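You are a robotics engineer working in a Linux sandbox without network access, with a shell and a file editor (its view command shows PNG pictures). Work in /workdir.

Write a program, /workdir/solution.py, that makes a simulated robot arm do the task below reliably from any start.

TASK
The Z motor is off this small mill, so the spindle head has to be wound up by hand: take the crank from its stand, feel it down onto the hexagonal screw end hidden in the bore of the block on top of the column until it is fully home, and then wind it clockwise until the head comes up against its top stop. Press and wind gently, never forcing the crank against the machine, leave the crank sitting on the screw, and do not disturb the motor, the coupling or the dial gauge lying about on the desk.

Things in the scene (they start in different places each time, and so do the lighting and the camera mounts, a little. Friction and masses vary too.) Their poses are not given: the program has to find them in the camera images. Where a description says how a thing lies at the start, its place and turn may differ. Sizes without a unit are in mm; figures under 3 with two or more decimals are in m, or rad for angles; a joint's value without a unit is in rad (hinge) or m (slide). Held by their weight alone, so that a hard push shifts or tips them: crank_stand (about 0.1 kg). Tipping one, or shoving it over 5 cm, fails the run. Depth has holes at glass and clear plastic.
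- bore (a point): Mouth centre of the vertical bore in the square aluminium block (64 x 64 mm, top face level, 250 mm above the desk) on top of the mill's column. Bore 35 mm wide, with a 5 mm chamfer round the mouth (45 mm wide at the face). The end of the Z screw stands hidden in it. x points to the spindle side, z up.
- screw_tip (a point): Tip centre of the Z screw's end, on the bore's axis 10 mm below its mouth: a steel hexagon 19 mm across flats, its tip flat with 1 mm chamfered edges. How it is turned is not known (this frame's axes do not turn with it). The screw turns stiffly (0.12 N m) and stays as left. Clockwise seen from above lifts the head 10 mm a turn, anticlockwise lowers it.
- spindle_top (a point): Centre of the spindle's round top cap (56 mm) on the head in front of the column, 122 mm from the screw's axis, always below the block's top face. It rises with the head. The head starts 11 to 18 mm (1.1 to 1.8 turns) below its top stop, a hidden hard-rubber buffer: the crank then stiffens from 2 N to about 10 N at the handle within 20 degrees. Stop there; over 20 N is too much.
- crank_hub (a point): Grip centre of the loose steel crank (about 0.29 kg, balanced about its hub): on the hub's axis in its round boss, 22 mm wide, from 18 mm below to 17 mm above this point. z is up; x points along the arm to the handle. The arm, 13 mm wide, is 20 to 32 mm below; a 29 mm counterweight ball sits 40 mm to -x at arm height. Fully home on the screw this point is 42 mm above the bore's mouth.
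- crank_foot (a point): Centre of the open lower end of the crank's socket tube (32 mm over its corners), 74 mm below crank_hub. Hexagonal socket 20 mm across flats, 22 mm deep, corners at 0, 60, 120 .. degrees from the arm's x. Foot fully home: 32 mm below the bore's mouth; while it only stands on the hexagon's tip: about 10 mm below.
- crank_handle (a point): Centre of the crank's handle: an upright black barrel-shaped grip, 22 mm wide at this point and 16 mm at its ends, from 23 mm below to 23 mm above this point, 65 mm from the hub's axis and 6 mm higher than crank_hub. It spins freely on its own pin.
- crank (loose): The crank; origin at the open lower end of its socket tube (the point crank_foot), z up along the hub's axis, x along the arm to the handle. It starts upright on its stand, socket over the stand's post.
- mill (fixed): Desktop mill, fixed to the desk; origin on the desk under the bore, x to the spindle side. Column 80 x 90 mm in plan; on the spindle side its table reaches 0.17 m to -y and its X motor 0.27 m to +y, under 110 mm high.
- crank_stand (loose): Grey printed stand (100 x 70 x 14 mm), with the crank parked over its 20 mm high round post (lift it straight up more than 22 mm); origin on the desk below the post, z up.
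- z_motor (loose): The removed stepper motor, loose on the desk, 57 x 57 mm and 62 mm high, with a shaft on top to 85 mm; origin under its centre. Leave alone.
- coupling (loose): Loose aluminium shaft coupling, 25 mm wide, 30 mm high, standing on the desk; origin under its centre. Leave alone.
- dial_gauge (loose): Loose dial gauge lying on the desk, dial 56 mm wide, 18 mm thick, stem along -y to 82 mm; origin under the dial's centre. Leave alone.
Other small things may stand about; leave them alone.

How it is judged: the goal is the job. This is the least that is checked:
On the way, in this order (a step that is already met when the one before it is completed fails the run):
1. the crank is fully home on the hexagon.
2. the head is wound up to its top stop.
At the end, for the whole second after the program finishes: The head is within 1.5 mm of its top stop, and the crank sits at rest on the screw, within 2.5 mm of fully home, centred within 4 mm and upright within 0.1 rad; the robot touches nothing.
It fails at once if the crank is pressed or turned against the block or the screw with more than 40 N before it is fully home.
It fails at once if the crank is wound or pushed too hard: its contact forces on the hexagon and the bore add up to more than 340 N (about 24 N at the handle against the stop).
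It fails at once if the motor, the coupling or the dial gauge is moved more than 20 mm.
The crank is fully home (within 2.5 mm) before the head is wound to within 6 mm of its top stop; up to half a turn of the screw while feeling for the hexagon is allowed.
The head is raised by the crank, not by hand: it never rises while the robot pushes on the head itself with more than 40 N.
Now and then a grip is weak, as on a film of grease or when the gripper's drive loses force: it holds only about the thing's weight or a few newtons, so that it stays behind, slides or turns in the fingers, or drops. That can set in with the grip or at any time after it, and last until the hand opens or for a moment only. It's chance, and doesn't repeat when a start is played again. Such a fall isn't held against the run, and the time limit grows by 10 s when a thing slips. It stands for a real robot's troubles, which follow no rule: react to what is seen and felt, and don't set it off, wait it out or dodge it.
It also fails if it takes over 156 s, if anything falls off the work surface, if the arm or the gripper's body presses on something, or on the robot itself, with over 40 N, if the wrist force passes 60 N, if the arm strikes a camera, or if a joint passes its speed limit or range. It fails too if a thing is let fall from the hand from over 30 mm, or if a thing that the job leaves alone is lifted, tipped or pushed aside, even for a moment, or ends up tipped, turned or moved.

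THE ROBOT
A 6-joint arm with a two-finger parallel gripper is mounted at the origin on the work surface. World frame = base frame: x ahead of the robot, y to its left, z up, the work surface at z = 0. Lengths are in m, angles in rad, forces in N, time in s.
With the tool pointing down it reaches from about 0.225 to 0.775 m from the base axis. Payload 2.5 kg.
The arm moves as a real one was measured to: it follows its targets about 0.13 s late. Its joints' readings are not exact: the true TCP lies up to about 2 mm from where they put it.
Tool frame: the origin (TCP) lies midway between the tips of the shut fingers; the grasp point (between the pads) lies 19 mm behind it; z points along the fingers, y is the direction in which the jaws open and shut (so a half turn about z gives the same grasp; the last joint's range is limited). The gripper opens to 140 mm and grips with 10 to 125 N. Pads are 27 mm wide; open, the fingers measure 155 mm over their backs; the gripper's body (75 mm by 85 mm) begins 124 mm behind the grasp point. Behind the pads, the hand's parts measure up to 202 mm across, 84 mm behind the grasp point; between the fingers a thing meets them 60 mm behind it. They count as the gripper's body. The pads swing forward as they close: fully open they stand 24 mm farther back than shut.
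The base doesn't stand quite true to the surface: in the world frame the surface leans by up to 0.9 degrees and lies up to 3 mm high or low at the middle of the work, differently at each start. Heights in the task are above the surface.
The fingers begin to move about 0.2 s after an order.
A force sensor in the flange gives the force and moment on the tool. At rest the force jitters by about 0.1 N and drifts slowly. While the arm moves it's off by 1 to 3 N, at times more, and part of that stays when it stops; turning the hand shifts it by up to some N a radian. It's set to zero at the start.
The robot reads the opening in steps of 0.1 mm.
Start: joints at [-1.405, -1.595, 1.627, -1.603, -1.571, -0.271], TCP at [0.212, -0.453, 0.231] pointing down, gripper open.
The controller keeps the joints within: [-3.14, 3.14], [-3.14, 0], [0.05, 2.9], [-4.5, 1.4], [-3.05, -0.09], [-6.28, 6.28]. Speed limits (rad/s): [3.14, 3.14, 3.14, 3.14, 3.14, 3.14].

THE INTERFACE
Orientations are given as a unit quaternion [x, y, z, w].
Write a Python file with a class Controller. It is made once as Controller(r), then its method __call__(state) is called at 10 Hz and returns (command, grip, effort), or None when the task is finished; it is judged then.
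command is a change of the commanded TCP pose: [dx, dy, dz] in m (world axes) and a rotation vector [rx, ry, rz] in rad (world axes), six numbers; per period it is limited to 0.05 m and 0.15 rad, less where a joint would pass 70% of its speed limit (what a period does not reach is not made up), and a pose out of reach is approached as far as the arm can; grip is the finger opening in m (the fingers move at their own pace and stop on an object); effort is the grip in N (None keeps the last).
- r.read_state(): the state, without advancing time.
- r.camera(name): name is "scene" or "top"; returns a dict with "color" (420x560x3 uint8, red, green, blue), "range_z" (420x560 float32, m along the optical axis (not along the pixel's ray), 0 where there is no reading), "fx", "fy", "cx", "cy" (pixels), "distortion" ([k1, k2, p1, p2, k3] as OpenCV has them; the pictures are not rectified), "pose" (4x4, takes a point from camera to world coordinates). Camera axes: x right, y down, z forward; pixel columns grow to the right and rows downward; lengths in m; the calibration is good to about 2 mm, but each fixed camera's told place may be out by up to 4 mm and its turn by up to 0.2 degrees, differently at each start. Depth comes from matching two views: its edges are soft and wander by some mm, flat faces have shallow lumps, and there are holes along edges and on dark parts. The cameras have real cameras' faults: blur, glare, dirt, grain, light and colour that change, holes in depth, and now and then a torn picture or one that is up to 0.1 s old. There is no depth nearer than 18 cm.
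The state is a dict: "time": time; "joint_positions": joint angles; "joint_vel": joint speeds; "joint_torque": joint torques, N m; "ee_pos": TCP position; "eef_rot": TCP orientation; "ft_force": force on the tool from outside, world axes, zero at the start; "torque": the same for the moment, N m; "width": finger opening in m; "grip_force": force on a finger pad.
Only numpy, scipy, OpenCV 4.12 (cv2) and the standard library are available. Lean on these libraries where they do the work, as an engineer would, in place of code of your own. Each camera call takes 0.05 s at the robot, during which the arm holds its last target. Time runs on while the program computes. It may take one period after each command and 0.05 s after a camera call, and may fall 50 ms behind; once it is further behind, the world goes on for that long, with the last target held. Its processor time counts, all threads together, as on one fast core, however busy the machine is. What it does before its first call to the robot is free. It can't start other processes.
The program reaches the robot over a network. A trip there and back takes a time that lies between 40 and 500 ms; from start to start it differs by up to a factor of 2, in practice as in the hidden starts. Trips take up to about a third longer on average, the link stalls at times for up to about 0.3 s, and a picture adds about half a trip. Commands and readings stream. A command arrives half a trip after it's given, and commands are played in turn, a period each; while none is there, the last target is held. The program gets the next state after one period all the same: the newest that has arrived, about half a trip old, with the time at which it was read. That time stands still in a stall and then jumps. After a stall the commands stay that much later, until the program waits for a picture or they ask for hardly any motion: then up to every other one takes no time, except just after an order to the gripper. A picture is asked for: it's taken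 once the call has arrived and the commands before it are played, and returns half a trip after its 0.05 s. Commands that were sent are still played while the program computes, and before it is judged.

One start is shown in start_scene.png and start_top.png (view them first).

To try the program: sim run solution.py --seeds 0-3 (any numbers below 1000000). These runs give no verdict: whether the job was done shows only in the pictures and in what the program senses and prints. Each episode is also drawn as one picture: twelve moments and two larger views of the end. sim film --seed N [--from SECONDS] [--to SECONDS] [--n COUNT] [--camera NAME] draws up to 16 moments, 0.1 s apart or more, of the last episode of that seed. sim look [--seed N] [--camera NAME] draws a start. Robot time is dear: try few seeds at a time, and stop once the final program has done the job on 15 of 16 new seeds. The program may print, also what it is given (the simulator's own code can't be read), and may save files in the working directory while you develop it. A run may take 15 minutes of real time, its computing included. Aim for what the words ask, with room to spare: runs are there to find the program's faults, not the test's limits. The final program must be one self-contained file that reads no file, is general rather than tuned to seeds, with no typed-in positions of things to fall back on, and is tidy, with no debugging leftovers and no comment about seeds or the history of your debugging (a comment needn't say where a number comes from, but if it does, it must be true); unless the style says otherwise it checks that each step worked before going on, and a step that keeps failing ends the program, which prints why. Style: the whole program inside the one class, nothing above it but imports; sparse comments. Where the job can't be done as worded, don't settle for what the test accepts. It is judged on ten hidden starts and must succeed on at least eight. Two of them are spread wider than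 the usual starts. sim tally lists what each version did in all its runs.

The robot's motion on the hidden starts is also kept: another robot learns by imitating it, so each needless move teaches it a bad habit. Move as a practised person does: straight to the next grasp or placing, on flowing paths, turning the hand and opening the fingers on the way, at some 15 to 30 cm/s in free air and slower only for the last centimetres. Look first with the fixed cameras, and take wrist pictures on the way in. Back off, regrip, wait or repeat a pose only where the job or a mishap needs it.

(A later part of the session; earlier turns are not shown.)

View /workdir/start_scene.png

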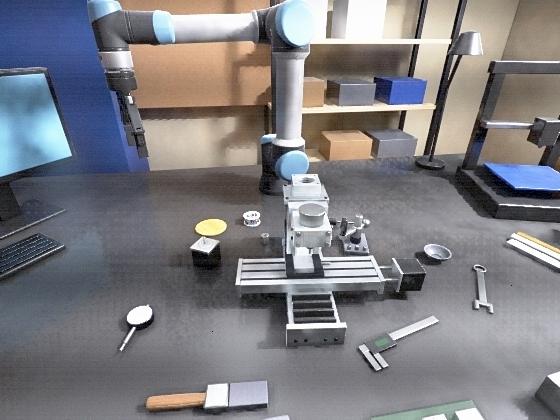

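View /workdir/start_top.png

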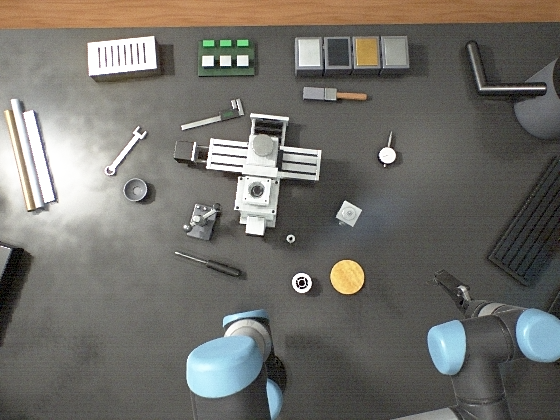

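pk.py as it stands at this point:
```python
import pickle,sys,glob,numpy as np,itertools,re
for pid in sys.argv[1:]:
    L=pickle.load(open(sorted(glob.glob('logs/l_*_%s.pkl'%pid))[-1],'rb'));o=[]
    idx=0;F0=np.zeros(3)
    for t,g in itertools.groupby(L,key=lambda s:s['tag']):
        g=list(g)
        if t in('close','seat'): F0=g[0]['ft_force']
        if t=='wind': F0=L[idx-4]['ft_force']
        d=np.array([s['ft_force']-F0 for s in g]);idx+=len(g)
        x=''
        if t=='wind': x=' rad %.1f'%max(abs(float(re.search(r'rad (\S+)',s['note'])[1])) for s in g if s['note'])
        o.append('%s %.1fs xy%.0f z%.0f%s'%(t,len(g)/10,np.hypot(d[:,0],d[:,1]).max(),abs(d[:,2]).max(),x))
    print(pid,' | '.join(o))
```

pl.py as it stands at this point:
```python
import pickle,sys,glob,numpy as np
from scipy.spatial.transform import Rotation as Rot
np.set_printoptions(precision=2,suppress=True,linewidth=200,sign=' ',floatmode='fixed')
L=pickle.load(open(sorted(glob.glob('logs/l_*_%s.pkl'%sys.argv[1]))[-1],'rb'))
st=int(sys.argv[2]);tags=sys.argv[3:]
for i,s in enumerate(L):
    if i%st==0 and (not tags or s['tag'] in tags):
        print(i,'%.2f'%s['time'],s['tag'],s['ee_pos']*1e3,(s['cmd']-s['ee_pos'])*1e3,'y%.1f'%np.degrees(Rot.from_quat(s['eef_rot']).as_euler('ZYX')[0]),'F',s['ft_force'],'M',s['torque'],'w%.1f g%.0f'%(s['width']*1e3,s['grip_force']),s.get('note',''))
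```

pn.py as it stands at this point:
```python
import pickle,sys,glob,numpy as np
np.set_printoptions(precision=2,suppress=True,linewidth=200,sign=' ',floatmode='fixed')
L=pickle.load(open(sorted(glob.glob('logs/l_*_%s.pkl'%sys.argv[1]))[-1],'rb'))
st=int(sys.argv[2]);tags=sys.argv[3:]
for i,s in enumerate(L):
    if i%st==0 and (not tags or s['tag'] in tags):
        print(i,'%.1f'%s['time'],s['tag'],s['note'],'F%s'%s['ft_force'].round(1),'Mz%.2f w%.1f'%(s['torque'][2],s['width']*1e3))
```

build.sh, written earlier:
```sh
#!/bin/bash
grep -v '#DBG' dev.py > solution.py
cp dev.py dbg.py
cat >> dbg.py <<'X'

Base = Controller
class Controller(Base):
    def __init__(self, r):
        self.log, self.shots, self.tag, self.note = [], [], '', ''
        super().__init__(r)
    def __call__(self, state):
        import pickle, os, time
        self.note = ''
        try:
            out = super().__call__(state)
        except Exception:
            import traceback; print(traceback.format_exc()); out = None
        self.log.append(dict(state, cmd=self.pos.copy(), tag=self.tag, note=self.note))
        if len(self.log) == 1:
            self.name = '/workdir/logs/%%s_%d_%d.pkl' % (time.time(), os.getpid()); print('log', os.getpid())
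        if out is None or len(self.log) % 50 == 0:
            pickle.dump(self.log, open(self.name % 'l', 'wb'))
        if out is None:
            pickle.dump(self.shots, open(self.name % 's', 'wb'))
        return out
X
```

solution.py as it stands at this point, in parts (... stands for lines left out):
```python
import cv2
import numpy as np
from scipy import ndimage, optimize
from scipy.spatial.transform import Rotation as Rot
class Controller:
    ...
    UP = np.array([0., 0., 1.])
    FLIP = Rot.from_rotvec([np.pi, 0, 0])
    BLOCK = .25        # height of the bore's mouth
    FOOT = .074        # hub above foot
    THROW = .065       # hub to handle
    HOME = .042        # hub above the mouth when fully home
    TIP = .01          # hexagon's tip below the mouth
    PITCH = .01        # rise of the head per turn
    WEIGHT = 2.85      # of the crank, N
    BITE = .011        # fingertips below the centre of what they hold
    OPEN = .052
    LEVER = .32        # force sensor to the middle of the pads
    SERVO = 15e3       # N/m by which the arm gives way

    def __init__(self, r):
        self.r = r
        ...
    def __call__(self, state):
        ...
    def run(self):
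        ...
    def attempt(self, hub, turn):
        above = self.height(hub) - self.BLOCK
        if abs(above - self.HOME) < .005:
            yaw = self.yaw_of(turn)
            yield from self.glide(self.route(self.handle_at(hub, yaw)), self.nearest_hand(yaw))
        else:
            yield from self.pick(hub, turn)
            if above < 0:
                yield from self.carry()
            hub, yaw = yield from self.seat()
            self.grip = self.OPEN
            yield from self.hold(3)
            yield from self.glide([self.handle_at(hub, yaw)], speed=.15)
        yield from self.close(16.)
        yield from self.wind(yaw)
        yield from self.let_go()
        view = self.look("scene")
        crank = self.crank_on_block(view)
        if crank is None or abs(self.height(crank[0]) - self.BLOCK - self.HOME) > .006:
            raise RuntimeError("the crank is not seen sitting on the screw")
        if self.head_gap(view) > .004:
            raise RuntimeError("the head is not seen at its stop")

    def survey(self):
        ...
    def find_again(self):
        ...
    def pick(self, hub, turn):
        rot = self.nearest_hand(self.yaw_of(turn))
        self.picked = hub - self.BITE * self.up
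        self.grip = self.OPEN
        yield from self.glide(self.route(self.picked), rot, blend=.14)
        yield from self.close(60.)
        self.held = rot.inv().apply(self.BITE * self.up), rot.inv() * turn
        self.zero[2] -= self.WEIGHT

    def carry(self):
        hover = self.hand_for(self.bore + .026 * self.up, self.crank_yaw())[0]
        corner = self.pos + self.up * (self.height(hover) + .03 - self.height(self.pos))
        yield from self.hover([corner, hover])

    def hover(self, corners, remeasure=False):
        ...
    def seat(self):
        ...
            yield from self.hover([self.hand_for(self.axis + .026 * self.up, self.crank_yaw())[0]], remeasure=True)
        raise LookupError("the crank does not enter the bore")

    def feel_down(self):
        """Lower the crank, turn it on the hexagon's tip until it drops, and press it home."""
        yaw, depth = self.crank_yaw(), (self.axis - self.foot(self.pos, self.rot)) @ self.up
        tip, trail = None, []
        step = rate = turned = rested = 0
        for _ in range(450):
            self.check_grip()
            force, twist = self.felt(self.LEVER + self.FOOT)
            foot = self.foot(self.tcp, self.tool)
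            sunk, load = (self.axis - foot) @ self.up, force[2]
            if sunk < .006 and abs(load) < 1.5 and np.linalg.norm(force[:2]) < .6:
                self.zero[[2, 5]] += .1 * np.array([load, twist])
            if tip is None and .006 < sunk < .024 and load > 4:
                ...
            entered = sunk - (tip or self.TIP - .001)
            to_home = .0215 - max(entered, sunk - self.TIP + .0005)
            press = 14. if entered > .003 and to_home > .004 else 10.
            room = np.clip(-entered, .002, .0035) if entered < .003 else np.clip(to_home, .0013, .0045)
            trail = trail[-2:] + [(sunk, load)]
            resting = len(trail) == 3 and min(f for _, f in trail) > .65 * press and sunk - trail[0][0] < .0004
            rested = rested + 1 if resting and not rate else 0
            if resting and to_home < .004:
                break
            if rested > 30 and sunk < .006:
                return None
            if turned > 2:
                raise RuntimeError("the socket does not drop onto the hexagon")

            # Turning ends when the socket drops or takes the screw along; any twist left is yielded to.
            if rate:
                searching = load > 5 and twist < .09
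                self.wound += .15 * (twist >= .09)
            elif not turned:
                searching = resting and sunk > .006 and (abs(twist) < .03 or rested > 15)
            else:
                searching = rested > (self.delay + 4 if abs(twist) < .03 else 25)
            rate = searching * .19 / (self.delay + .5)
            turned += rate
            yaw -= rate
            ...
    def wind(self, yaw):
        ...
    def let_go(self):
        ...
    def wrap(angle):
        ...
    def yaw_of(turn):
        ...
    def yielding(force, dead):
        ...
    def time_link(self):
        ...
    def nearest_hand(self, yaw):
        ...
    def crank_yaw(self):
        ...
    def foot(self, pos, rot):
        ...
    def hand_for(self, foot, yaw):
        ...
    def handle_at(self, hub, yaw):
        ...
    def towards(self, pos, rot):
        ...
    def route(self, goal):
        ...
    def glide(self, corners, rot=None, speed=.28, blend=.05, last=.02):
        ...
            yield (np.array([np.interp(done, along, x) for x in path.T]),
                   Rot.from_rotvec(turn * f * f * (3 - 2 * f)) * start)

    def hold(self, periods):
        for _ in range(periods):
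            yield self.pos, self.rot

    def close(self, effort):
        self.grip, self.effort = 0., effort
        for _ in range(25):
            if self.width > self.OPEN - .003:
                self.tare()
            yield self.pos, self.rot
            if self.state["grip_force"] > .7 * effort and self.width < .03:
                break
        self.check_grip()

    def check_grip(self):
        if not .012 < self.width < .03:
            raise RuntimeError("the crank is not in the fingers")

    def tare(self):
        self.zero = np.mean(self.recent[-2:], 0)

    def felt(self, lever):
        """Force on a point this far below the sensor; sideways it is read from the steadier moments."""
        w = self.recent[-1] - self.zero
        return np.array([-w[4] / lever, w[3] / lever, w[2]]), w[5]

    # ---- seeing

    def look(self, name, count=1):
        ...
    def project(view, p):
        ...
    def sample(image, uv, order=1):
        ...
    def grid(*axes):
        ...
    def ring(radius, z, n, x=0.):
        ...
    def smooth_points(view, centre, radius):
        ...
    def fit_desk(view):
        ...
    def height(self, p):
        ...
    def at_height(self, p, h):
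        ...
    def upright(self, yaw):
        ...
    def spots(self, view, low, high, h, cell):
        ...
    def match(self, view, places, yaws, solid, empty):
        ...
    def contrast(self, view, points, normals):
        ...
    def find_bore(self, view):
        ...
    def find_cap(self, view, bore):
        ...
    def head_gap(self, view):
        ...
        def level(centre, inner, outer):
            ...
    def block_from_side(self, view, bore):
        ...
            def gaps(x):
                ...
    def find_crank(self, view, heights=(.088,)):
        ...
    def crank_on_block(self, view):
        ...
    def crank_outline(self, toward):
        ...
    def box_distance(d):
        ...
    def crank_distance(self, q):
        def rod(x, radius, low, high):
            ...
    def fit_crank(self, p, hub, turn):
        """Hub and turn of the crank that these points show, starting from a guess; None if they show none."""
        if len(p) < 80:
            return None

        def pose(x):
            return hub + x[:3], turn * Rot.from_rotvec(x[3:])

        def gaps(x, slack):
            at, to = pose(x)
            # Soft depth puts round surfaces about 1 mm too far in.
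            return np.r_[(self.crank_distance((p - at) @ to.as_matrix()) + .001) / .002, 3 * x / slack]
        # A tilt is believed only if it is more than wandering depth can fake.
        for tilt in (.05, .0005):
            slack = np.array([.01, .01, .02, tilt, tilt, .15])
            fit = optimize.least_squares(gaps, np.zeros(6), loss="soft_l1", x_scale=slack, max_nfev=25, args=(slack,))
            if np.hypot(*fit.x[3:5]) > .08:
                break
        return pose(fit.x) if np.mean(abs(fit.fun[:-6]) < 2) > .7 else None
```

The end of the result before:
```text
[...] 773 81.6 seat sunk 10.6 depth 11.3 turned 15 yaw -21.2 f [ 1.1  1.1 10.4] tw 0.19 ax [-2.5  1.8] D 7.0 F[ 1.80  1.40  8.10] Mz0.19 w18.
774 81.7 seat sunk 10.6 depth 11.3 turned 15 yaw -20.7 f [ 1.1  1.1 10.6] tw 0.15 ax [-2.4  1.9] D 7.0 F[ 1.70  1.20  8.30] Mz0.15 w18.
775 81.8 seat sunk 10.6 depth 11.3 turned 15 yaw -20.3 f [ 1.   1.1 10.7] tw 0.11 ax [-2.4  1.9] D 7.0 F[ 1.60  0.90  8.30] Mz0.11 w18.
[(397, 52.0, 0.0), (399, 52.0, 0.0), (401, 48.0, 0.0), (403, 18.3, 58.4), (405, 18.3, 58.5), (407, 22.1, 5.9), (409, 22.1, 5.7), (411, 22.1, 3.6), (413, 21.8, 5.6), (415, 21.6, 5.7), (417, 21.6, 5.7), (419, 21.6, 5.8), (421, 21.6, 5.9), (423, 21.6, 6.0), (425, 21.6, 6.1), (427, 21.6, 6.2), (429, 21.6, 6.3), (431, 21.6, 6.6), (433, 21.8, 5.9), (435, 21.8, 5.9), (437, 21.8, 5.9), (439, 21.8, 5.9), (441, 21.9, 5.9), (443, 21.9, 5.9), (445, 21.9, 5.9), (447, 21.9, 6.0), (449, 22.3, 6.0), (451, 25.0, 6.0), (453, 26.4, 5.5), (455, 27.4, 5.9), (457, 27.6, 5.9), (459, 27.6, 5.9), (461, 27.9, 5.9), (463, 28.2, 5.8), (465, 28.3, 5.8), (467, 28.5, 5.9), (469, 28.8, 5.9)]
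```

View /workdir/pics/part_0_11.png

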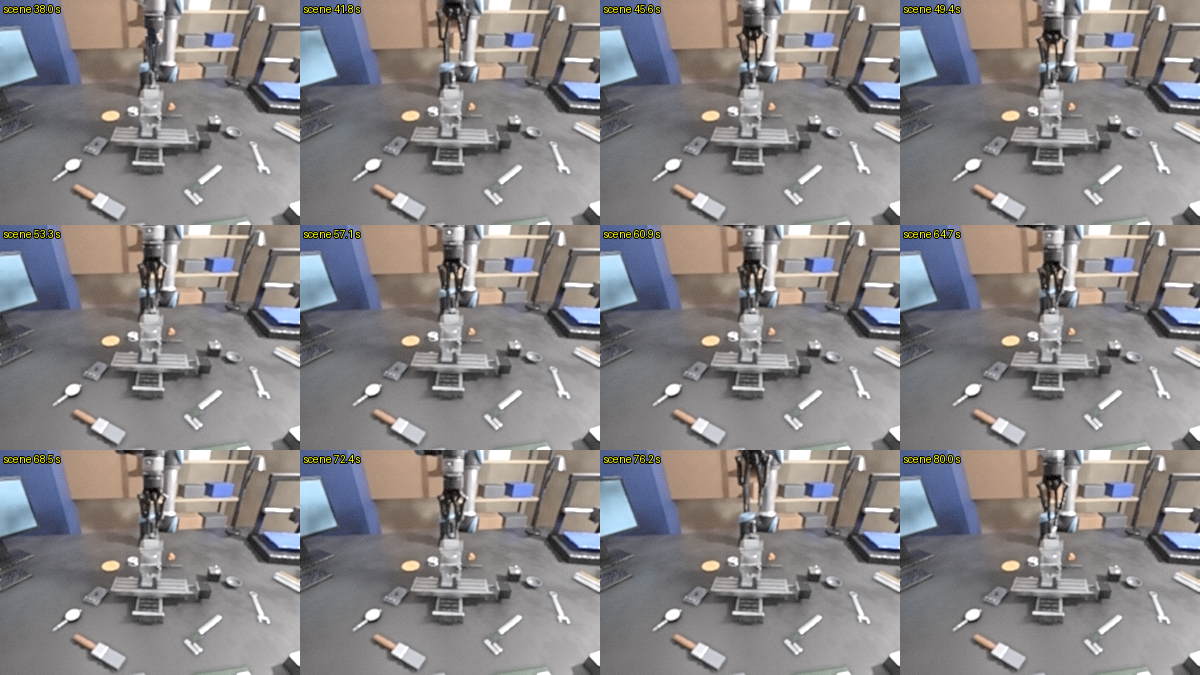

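```bash
cd /workdir; python3 - <<'E'
s=open('dev.py').read()
def rep(a,b):
    global s
    assert a in s, a
    s=s.replace(a,b)
rep('''            if above < 0:
                yield from self.carry()
''','''            yield from self.carry()
''')
rep('''        above = self.height(hub) - self.BLOCK
        if abs(above - self.HOME) < .005:''','''        if abs(self.height(hub) - self.BLOCK - self.HOME) < .006:''')
rep('''        self.held = rot.inv().apply(self.BITE * self.up), rot.inv() * turn
        self.zero[2] -= self.WEIGHT
''','''        self.held = rot.inv().apply(self.BITE * self.up), rot.inv() * self.upright(self.yaw_of(turn))
''')
rep("    WEIGHT = 2.85      # of the crank, N\n","")
rep('''        yield from self.hover([corner, hover])
''','''        yield from self.hover([corner, hover] if self.height(self.pos) < self.BLOCK else [hover])
''')
rep('''        step = rate = turned = rested = 0
        for _ in range(450):
''','''        step = rate = turned = rested = catches = 0
        for _ in range(320):
''')
rep('''            if resting and to_home < .004:
                break
            if rested > 30 and sunk < .006:
                return None
            if turned > 2:
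''','''            if sunk > .038 or (sunk > .008 and self.state["grip_force"] < .3 * self.effort):
                raise RuntimeError("the crank slides in the fingers")
            if resting and to_home < .004:
                break
            if rested > 30 and sunk < .006:
                return None
            if turned > 1.6 or catches > 2:
''')
rep('''                self.wound += .15 * (twist >= .09)
''','''                if twist >= .09:
                    catches += 1
                    self.wound += .15
''')
a=s.index("    def close(self");b=s.index("    def check_grip")
s=s[:a]+'''    def close(self, effort):
        for _ in range(3):
            self.grip, self.effort, shut = 0., effort, 0
            for _ in range(30):
                if self.width > self.OPEN - .003:
                    self.tare()
                yield self.pos, self.rot
                shut += self.width < .03
                if shut and self.state["grip_force"] > .7 * effort:
                    return self.check_grip()
                if shut > 5:
                    break
            self.check_grip()
            print("gripping again: the grip is weak")
            self.grip = self.OPEN
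            yield from self.hold(int(self.delay) + 5)
        raise LookupError("the gripper does not grip")

'''+s[b:]
rep('''        # A tilt is believed only if it is more than wandering depth can fake.
        for tilt in (.05, .0005):
            slack = np.array([.01, .01, .02, tilt, tilt, .15])
''','''        # The pads let the crank tip only along its arm; that is believed if it is more than depth can fake.
        for tilt in (.05, .0005):
            slack = np.array([.01, .01, .02, .0005, tilt, .15])
''')
rep("if np.hypot(*fit.x[3:5]) > .08:","if abs(fit.x[4]) > .035:")
open('dev.py','w').write(s)
E
./build.sh
mk(){ (cat dbg.py; sed "s/WHEN/$2/; s/LEN/$3/" inj.txt) > inj_$1.py; }
mk B "self.tag=='seat' and float(self.note.split()[1] if self.note else 0)>6.5" 999
sed "s/grip = .0235/grip = .0235; state['grip_force']=60/" -i inj_B.py
mk E "self.tag=='seat' and float(self.note.split()[1] if self.note else 0)>-2" 999
# B2: hide the low grip force, so that only the touch shows the slip, as with grease
sed "s/^        out = super().__call__(state)$/        if self.n is not None and not self.fired: state = dict(state, grip_force=60.)\n&/" inj_B.py > inj_B2.py
(sim run inj_B2.py --seeds 11,13; sim run inj_E.py --seeds 12) | tee o.txt;  python3 pk.py $(awk '$1=="log"{print $2}' o.txt)
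```

```text
seed 11: ran (64.59 s, 0.2 s of it while the program computed)
  peaks (forces smoothed over 0.04 s; joint_speed as a share of its limit): {'wrist_N': 12.06, 'joint_speed': 0.27}
  printed:
    bore cost 0.10 crank cost 0.10 survey [ 0.453 -0.036  0.248] [ 3.  -3.2 -4.3] [ 0.535 -0.306  0.09 ] -0.13
    log 25496
    looking again: the crank is not in the fingers
    crank cost 0.09 looking again: the crank is not in the fingers
    crank cost 0.10 fit n 296 share 0.97 [ -0.5   1.4 103.7] [ 0. -0.  0.] hover [-0.2  0.7  3.8] [ 0. -0.  0.]
    INJECT 30.4333
    seated 37.4 tip 7.1 turned 0 t 42.7 D 7.2 [0.5 0.7 0. ] [0.2 0.2 0. ]
    looking again: the crank has slid in the fingers, so its depth is in doubt
    fit n 258 share 0.99 [ 1.  -1.8 45. ] [-0.   0.   0.3] stop turns 1.479 expected 1.513 drag 9.7 t 61.1 [ 0.5  2.5 65.5]
    fit n 206 share 1.00 [ 0.7  1.3 43.4] [ 0.  -0.  -6.6] end gap -0.3
    done: the head is at its top stop and the crank sits on the screw
seed 13: ran (66.69 s, 0.07 s of it while the program computed)
  peaks (forces smoothed over 0.04 s; joint_speed as a share of its limit): {'wrist_N': 42.03, 'joint_speed': 0.35}
  printed:
    bore cost 0.10 crank cost 0.07 survey [0.473 0.065 0.252] [-6.  -0.2 -3.1] [ 0.458 -0.293  0.09 ] 0.09
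    log 25497
    fit n 275 share 0.98 [ 2.1 -1.5 97.6] [0.  0.  1.3] hover [ 1.5 -1.1 -2.4] [0.  0.  1.3]
    INJECT 13.775
    seated 28.5 tip 0.0 turned 0 t 19.7 D 7.6 [ 1.8 -2.1  0. ] [ 1.7 -0.8  0. ]
    stop turns 0.333 expected 1.724 drag 8.9 t 24.1 [-0.7 -6.  65.4]
    fit n 206 share 0.98 [-1.3 -0.3 51.3] [ 0.  -0.  -0.9] end gap 14.9
    looking again: the crank is not seen sitting on the screw
    fit n 202 share 0.98 [-1.6  0.9 52.4] [ 0.  -0.  -0.2] fit n 230 share 0.98 [ 1.2 -0.8 99.2] [-0.  -0.   1.7] hover [ 0.6 -0.4 -0.8] [-0.  -0.   1.7]
    seated 34.4 tip 13.4 turned 0 t 45.3 D 7.5 [ 0.9 -0.5  0. ] [ 0.2 -0.3  0. ]
    stop turns 1.739 expected 1.724 drag 9.6 t 63.0 [ 1.3  1.6 65.7]
    fit n 174 share 0.98 [ 2.2 -0.4 42.1] [0.  0.  7.1] end gap 1.0
    done: the head is at its top stop and the crank sits on the screw
seed 11 drawn, picture: /workdir/pics/film_32_11.png
seed 13 drawn, picture: /workdir/pics/film_32_13.png
2 run
seed 12: ran (29.49 s, 0.06 s of it while the program computed)
  peaks (forces smoothed over 0.04 s; joint_speed as a share of its limit): {'wrist_N': 5.4, 'joint_speed': 0.23}
  printed:
    bore cost 0.09 crank cost 0.12 survey [ 0.523 -0.025  0.246] [-3.  -1.1  0.9] [0.556 0.229 0.082] -0.69
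    log 27476
    fit n 373 share 0.99 [ -0.8   3.8 100.2] [-0.  -0.  -0.5] hover [0.3 3.3 0.2] [-0.  -0.  -0.5]
    INJECT 13.275
    looking again: the crank slides in the fingers
    crank cost 0.32 crank cost 0.29 stopped: the crank is not standing upright anywhere; it has fallen over or is out of sight
seed 12 drawn, picture: /workdir/pics/film_33_12.png
1 run
25496 go 2.4s xy4 z2 | close 1.0s xy3 z3 | carry 1.0s xy2 z4 | recover 2.4s xy3 z2 | go 2.7s xy4 z2 | close 0.9s xy1 z1 | carry 0.9s xy2 z3 | recover 2.5s xy3 z5 | go 2.7s xy3 z2 | close 0.9s xy2 z1 | carry 3.2s xy3 z4 | seat 16.2s xy4 z8 | recover 1.3s xy3 z11 | rego 2.3s xy2 z4 | wind 14.0s xy9 z7 rad 8.8 | leave 1.3s xy12 z4
25497 go 2.4s xy3 z2 | close 0.9s xy2 z1 | carry 3.5s xy4 z4 | seat 10.2s xy3 z12 | shift 2.1s xy2 z11 | wind 2.3s xy26 z28 rad 24.9 | leave 1.2s xy30 z30 | go 2.5s xy3 z1 | close 0.9s xy1 z1 | carry 1.1s xy6 z20 | seat 13.4s xy3 z10 | shift 2.0s xy3 z14 | wind 15.7s xy9 z7 rad 8.7 | leave 1.4s xy13 z5
27476 go 4.2s xy3 z3 | close 1.1s xy6 z3 | carry 3.1s xy3 z4 | seat 6.9s xy3 z8 | recover 4.3s xy6 z6
```

```bash
cd /workdir; python3 pl.py 25496 1 close carry | head -44 | awk 'NR>7' | sed 's/\[.*\] y/ /' ; python3 pn.py 27476 3 seat recover| cut -c1-150 | head -32; sim film --seed 12 --from 13 --to 24 --n 12
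```

View /workdir/pics/film_33_12.png

```text
31 5.08 close  -7.5 F [ 1.27  0.08  0.58] M [ 0.02 -0.00  0.01] w52.0 g0 
32 5.18 close  -7.5 F [ 1.32  0.46  0.31] M [ 0.01  0.01 -0.00] w46.0 g0 
33 5.28 close  -7.5 F [ 0.77  0.50  3.27] M [-0.00  0.11 -0.01] w21.5 g6 
34 5.38 carry  -7.5 F [ 0.50  0.89  3.74] M [ 0.08  0.15  0.01] w18.6 g59 
35 5.49 carry  -7.5 F [ 0.73  0.45  3.13] M [-0.01  0.06  0.03] w18.6 g59 
36 5.58 carry  -7.5 F [ 0.61  0.26  3.39] M [ 0.01  0.06  0.02] w18.6 g59 
37 5.69 carry  -7.5 F [ 0.80  0.36  3.03] M [ 0.02  0.08  0.02] w18.6 g59 
38 5.78 carry  -7.5 F [ 1.05  0.21  2.00] M [-0.03  0.02  0.01] w19.2 g47 
39 5.87 carry  -7.5 F [ 1.06  0.09  2.50] M [-0.04  0.01  0.01] w19.2 g46 
40 5.95 carry  -7.5 F [ 1.48  0.22 -2.98] M [ 0.04  0.01  0.01] w19.2 g45 
41 6.09 carry  -7.5 F [ 0.87  0.04 -1.61] M [ 0.04 -0.01  0.00] w19.2 g38 
42 6.17 carry  -7.5 F [ 1.44  0.16 -2.84] M [ 0.02 -0.01  0.01] w19.2 g33 
43 6.22 carry  -7.5 F [ 1.39  0.46 -2.34] M [ 0.02 -0.00  0.00] w19.1 g29 
95 13.06 close  -8.0 F [ 0.89  0.71  0.29] M [ 0.02 -0.04  0.00] w52.0 g0 
96 13.11 close  -8.0 F [ 0.50 -0.29  1.22] M [ 0.02 -0.01  0.01] w52.0 g0 
97 13.27 close  -8.0 F [ 0.90 -0.11  0.80] M [ 0.01 -0.01  0.00] w52.0 g0 
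98 13.36 close  -8.0 F [ 1.63  0.80 -0.13] M [ 0.01  0.00  0.00] w52.0 g0 
99 13.47 close  -8.0 F [ 1.11  0.87 -0.01] M [ 0.02  0.00  0.00] w52.0 g0 
100 13.54 close  -8.0 F [ 1.27  0.48  0.54] M [ 0.02 -0.00  0.00] w52.0 g0 
101 13.66 close  -8.0 F [ 1.31 -0.22  0.30] M [ 0.02  0.00 -0.00] w52.0 g0 
102 13.77 close  -8.0 F [ 1.19  0.21  0.07] M [ 0.01  0.00  0.00] w49.6 g0 
103 13.86 close  -8.0 F [ 1.14  0.20  0.06] M [ 0.02  0.01  0.00] w27.6 g0 
104 13.96 carry  -8.0 F [ 0.85  0.95  3.48] M [ 0.19  0.22  0.00] w18.6 g59 
105 14.03 carry  -8.0 F [ 0.60  0.57  3.61] M [ 0.19  0.20  0.00] w18.6 g59 
106 14.09 carry  -8.0 F [ 0.94  0.64  3.21] M [ 0.08  0.13  0.00] w18.6 g59 
107 14.22 carry  -8.0 F [ 0.70  0.56  3.05] M [ 0.13  0.14 -0.00] w18.6 g59 
108 14.35 carry  -8.0 F [ 1.00  0.64  2.04] M [ 0.05  0.08  0.01] w19.1 g49 
109 14.46 carry  -8.0 F [ 1.39  0.14  2.48] M [ 0.06  0.08  0.01] w19.2 g46 
110 14.55 carry  -8.0 F [ 1.39 -0.75 -2.96] M [-0.11 -0.02 -0.00] w19.2 g45 
111 14.65 carry  -8.0 F [ 1.45  0.89 -2.49] M [-0.00 -0.05  0.02] w19.2 g41 
112 14.76 carry  -8.0 F [ 0.88  1.04 -2.83] M [ 0.01 -0.03  0.00] w19.1 g31 
165 21.65 close  -28.5 F [ 1.03  0.84 -0.34] M [ 0.02 -0.05  0.00] w52.0 g0 
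166 21.77 close  -28.5 F [-0.24 -0.32 -0.95] M [ 0.02 -0.01  0.00] w52.0 g0 
167 21.88 close  -28.5 F [ 0.49  0.69  0.38] M [ 0.02 -0.00  0.00] w52.0 g0 
168 21.96 close  -28.5 F [-0.24  0.26  0.09] M [ 0.01  0.00  0.01] w52.0 g0 
169 22.07 close  -28.5 F [ 0.80 -0.35  0.07] M [ 0.01 -0.00  0.01] w52.0 g0 
170 22.18 close  -28.5 F [ 0.92 -0.28  0.67] M [ 0.01 -0.00  0.00] w52.0 g0 
84 11.5 seat sunk -26.0 depth -24.3 turned 0 yaw -40.0 f [0.  0.1 0.2] tw -0.01 ax [0. 0.] D 8.4 F[-0.60 -0.40 -3.10] Mz-0.02 w19.1
87 11.9 seat sunk -26.0 depth -10.4 turned 0 yaw -40.0 f [0.  0.1 0.2] tw -0.00 ax [0. 0.] D 8.4 F[-0.40 -0.20 -3.00] Mz-0.01 w19.1
90 12.1 seat sunk -26.0 depth -4.2 turned 0 yaw -40.0 f [0.  0.1 0.2] tw -0.01 ax [0. 0.] D 8.4 F[-0.70 -0.90 -3.00] Mz-0.01 w19.1
93 12.5 seat sunk -18.2 depth -2.1 turned 0 yaw -40.0 f [0.  0.1 0.1] tw -0.00 ax [0. 0.] D 8.4 F[-0.40  0.20 -3.00] Mz-0.01 w19.1
96 12.8 seat sunk -7.2 depth -1.7 turned 0 yaw -40.0 f [0.  0.1 0.3] tw 0.01 ax [0. 0.] D 8.4 F[-0.70  0.50 -2.80] Mz0.01 w19.1
99 13.1 seat sunk -2.9 depth -0.9 turned 0 yaw -40.0 f [0.1 0.1 0.4] tw 0.02 ax [0. 0.] D 8.4 F[-0.50  0.00 -2.60] Mz0.02 w19.1
102 13.4 seat sunk -1.5 depth 0.3 turned 0 yaw -40.0 f [0.1 0.1 0.2] tw 0.01 ax [0. 0.] D 8.4 F[-1.00  0.20 -2.70] Mz0.02 w19.1
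105 13.7 seat sunk -1.3 depth 1.4 turned 0 yaw -40.0 f [0.1 0.1 0.2] tw 0.01 ax [0. 0.] D 8.4 F[-0.90 -0.10 -2.60] Mz0.02 w19.1
108 14.0 seat sunk -0.2 depth 2.6 turned 0 yaw -40.0 f [-0.1  0.1  2.4] tw 0.01 ax [0. 0.] D 8.4 F[-0.60  0.00 -0.40] Mz0.02 w19.1
111 14.3 seat sunk 0.7 depth 3.2 turned 0 yaw -40.0 f [0.6 0.2 3.6] tw -0.00 ax [0.1 0. ] D 8.4 F[ 0.30 -0.30  0.80] Mz0.01 w23.5
114 14.6 seat sunk 1.9 depth 4.4 turned 0 yaw -40.0 f [0.9 0.  3.1] tw 0.01 ax [0.2 0.1] D 8.4 F[ 0.50 -0.20  0.30] Mz0.02 w23.5
117 14.9 seat sunk 2.6 depth 4.8 turned 0 yaw -40.0 f [1.6 0.4 4.7] tw -0.00 ax [0.7 0.2] D 8.4 F[ 1.40  0.20  2.00] Mz0.01 w23.5
120 15.1 seat sunk 3.2 depth 4.8 turned 0 yaw -40.0 f [2.  0.8 6.4] tw -0.01 ax [1.2 0.4] D 8.4 F[ 1.90  0.30  3.60] Mz0.01 w23.5
123 15.5 seat sunk 4.1 depth 5.3 turned 0 yaw -40.0 f [2.1 1.  7.6] tw -0.01 ax [1.9 0.7] D 8.4 F[ 2.40  0.70  4.90] Mz0.01 w23.5
126 15.8 seat sunk 4.3 depth 5.5 turned 0 yaw -40.0 f [1.7 0.9 7.5] tw 0.01 ax [2.5 1. ] D 8.4 F[ 1.30  1.00  4.70] Mz0.02 w23.5
129 16.1 seat sunk 4.6 depth 5.9 turned 0 yaw -40.0 f [1.2 0.6 7.5] tw 0.02 ax [2.9 1.2] D 8.4 F[ 0.30  0.80  4.80] Mz0.03 w23.5
132 16.3 seat sunk 5.0 depth 6.3 turned 0 yaw -40.0 f [0.9 0.6 7.1] tw -0.00 ax [3.1 1.3] D 8.4 F[ 0.30  0.20  4.30] Mz0.01 w23.5
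135 16.7 seat sunk 5.5 depth 7.0 turned 0 yaw -40.0 f [0.7 0.4 6.4] tw 0.01 ax [3.3 1.4] D 8.4 F[ 0.10 -0.00  3.60] Mz0.02 w23.5
138 17.0 seat sunk 5.8 depth 7.4 turned 0 yaw -40.0 f [0.6 0.3 6.1] tw -0.00 ax [3.5 1.5] D 8.4 F[-0.20 -0.00  3.30] Mz0.01 w23.5
141 17.3 seat sunk 6.3 depth 7.4 turned 0 yaw -40.0 f [0.5 0.3 5.2] tw -0.00 ax [3.5 1.5] D 8.4 F[ 0.00 -0.30  2.40] Mz0.01 w23.5
144 17.6 seat sunk 6.9 depth 8.1 turned 0 yaw -40.0 f [0.5 0.2 4.9] tw -0.01 ax [3.6 1.6] D 8.4 F[-0.00 -0.10  2.20] Mz0.00 w23.5
147 17.9 seat sunk 7.2 depth 8.4 turned 0 yaw -40.0 f [0.5 0.2 5.2] tw -0.00 ax [3.6 1.6] D 8.4 F[-0.10 -0.70  2.40] Mz0.01 w23.5
150 18.2 seat sunk 7.6 depth 8.8 turned 0 yaw -40.0 f [0.5 0.2 4.7] tw 0.00 ax [3.6 1.6] D 8.4 F[-0.10 -0.50  1.90] Mz0.01 w23.5
153 18.4 recover  F[-0.50 -0.30  2.40] Mz0.01 w23.5
156 18.8 recover  F[-0.20 -0.40  2.30] Mz0.01 w23.5
159 19.0 recover  F[-0.30 -0.50  2.40] Mz-0.00 w23.5
162 19.4 recover  F[-0.30 -0.10  0.60] Mz0.01 w41.7
165 21.4 recover  F[-0.10  0.30  0.10] Mz-0.00 w52.0
168 21.8 recover  F[ 0.10  0.00 -0.00] Mz0.00 w52.0
171 22.0 recover  F[ 0.50  0.20 -0.10] Mz0.00 w52.0
174 22.3 recover  F[-0.10 -0.20  0.40] Mz0.01 w52.0
177 22.6 recover  F[ 0.30  0.40 -0.50] Mz-0.01 w52.0
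picture: /workdir/pics/part_1_12.png
Exception ignored on flushing sys.stdout:
BrokenPipeError: [Errno 32] Broken pipe
```

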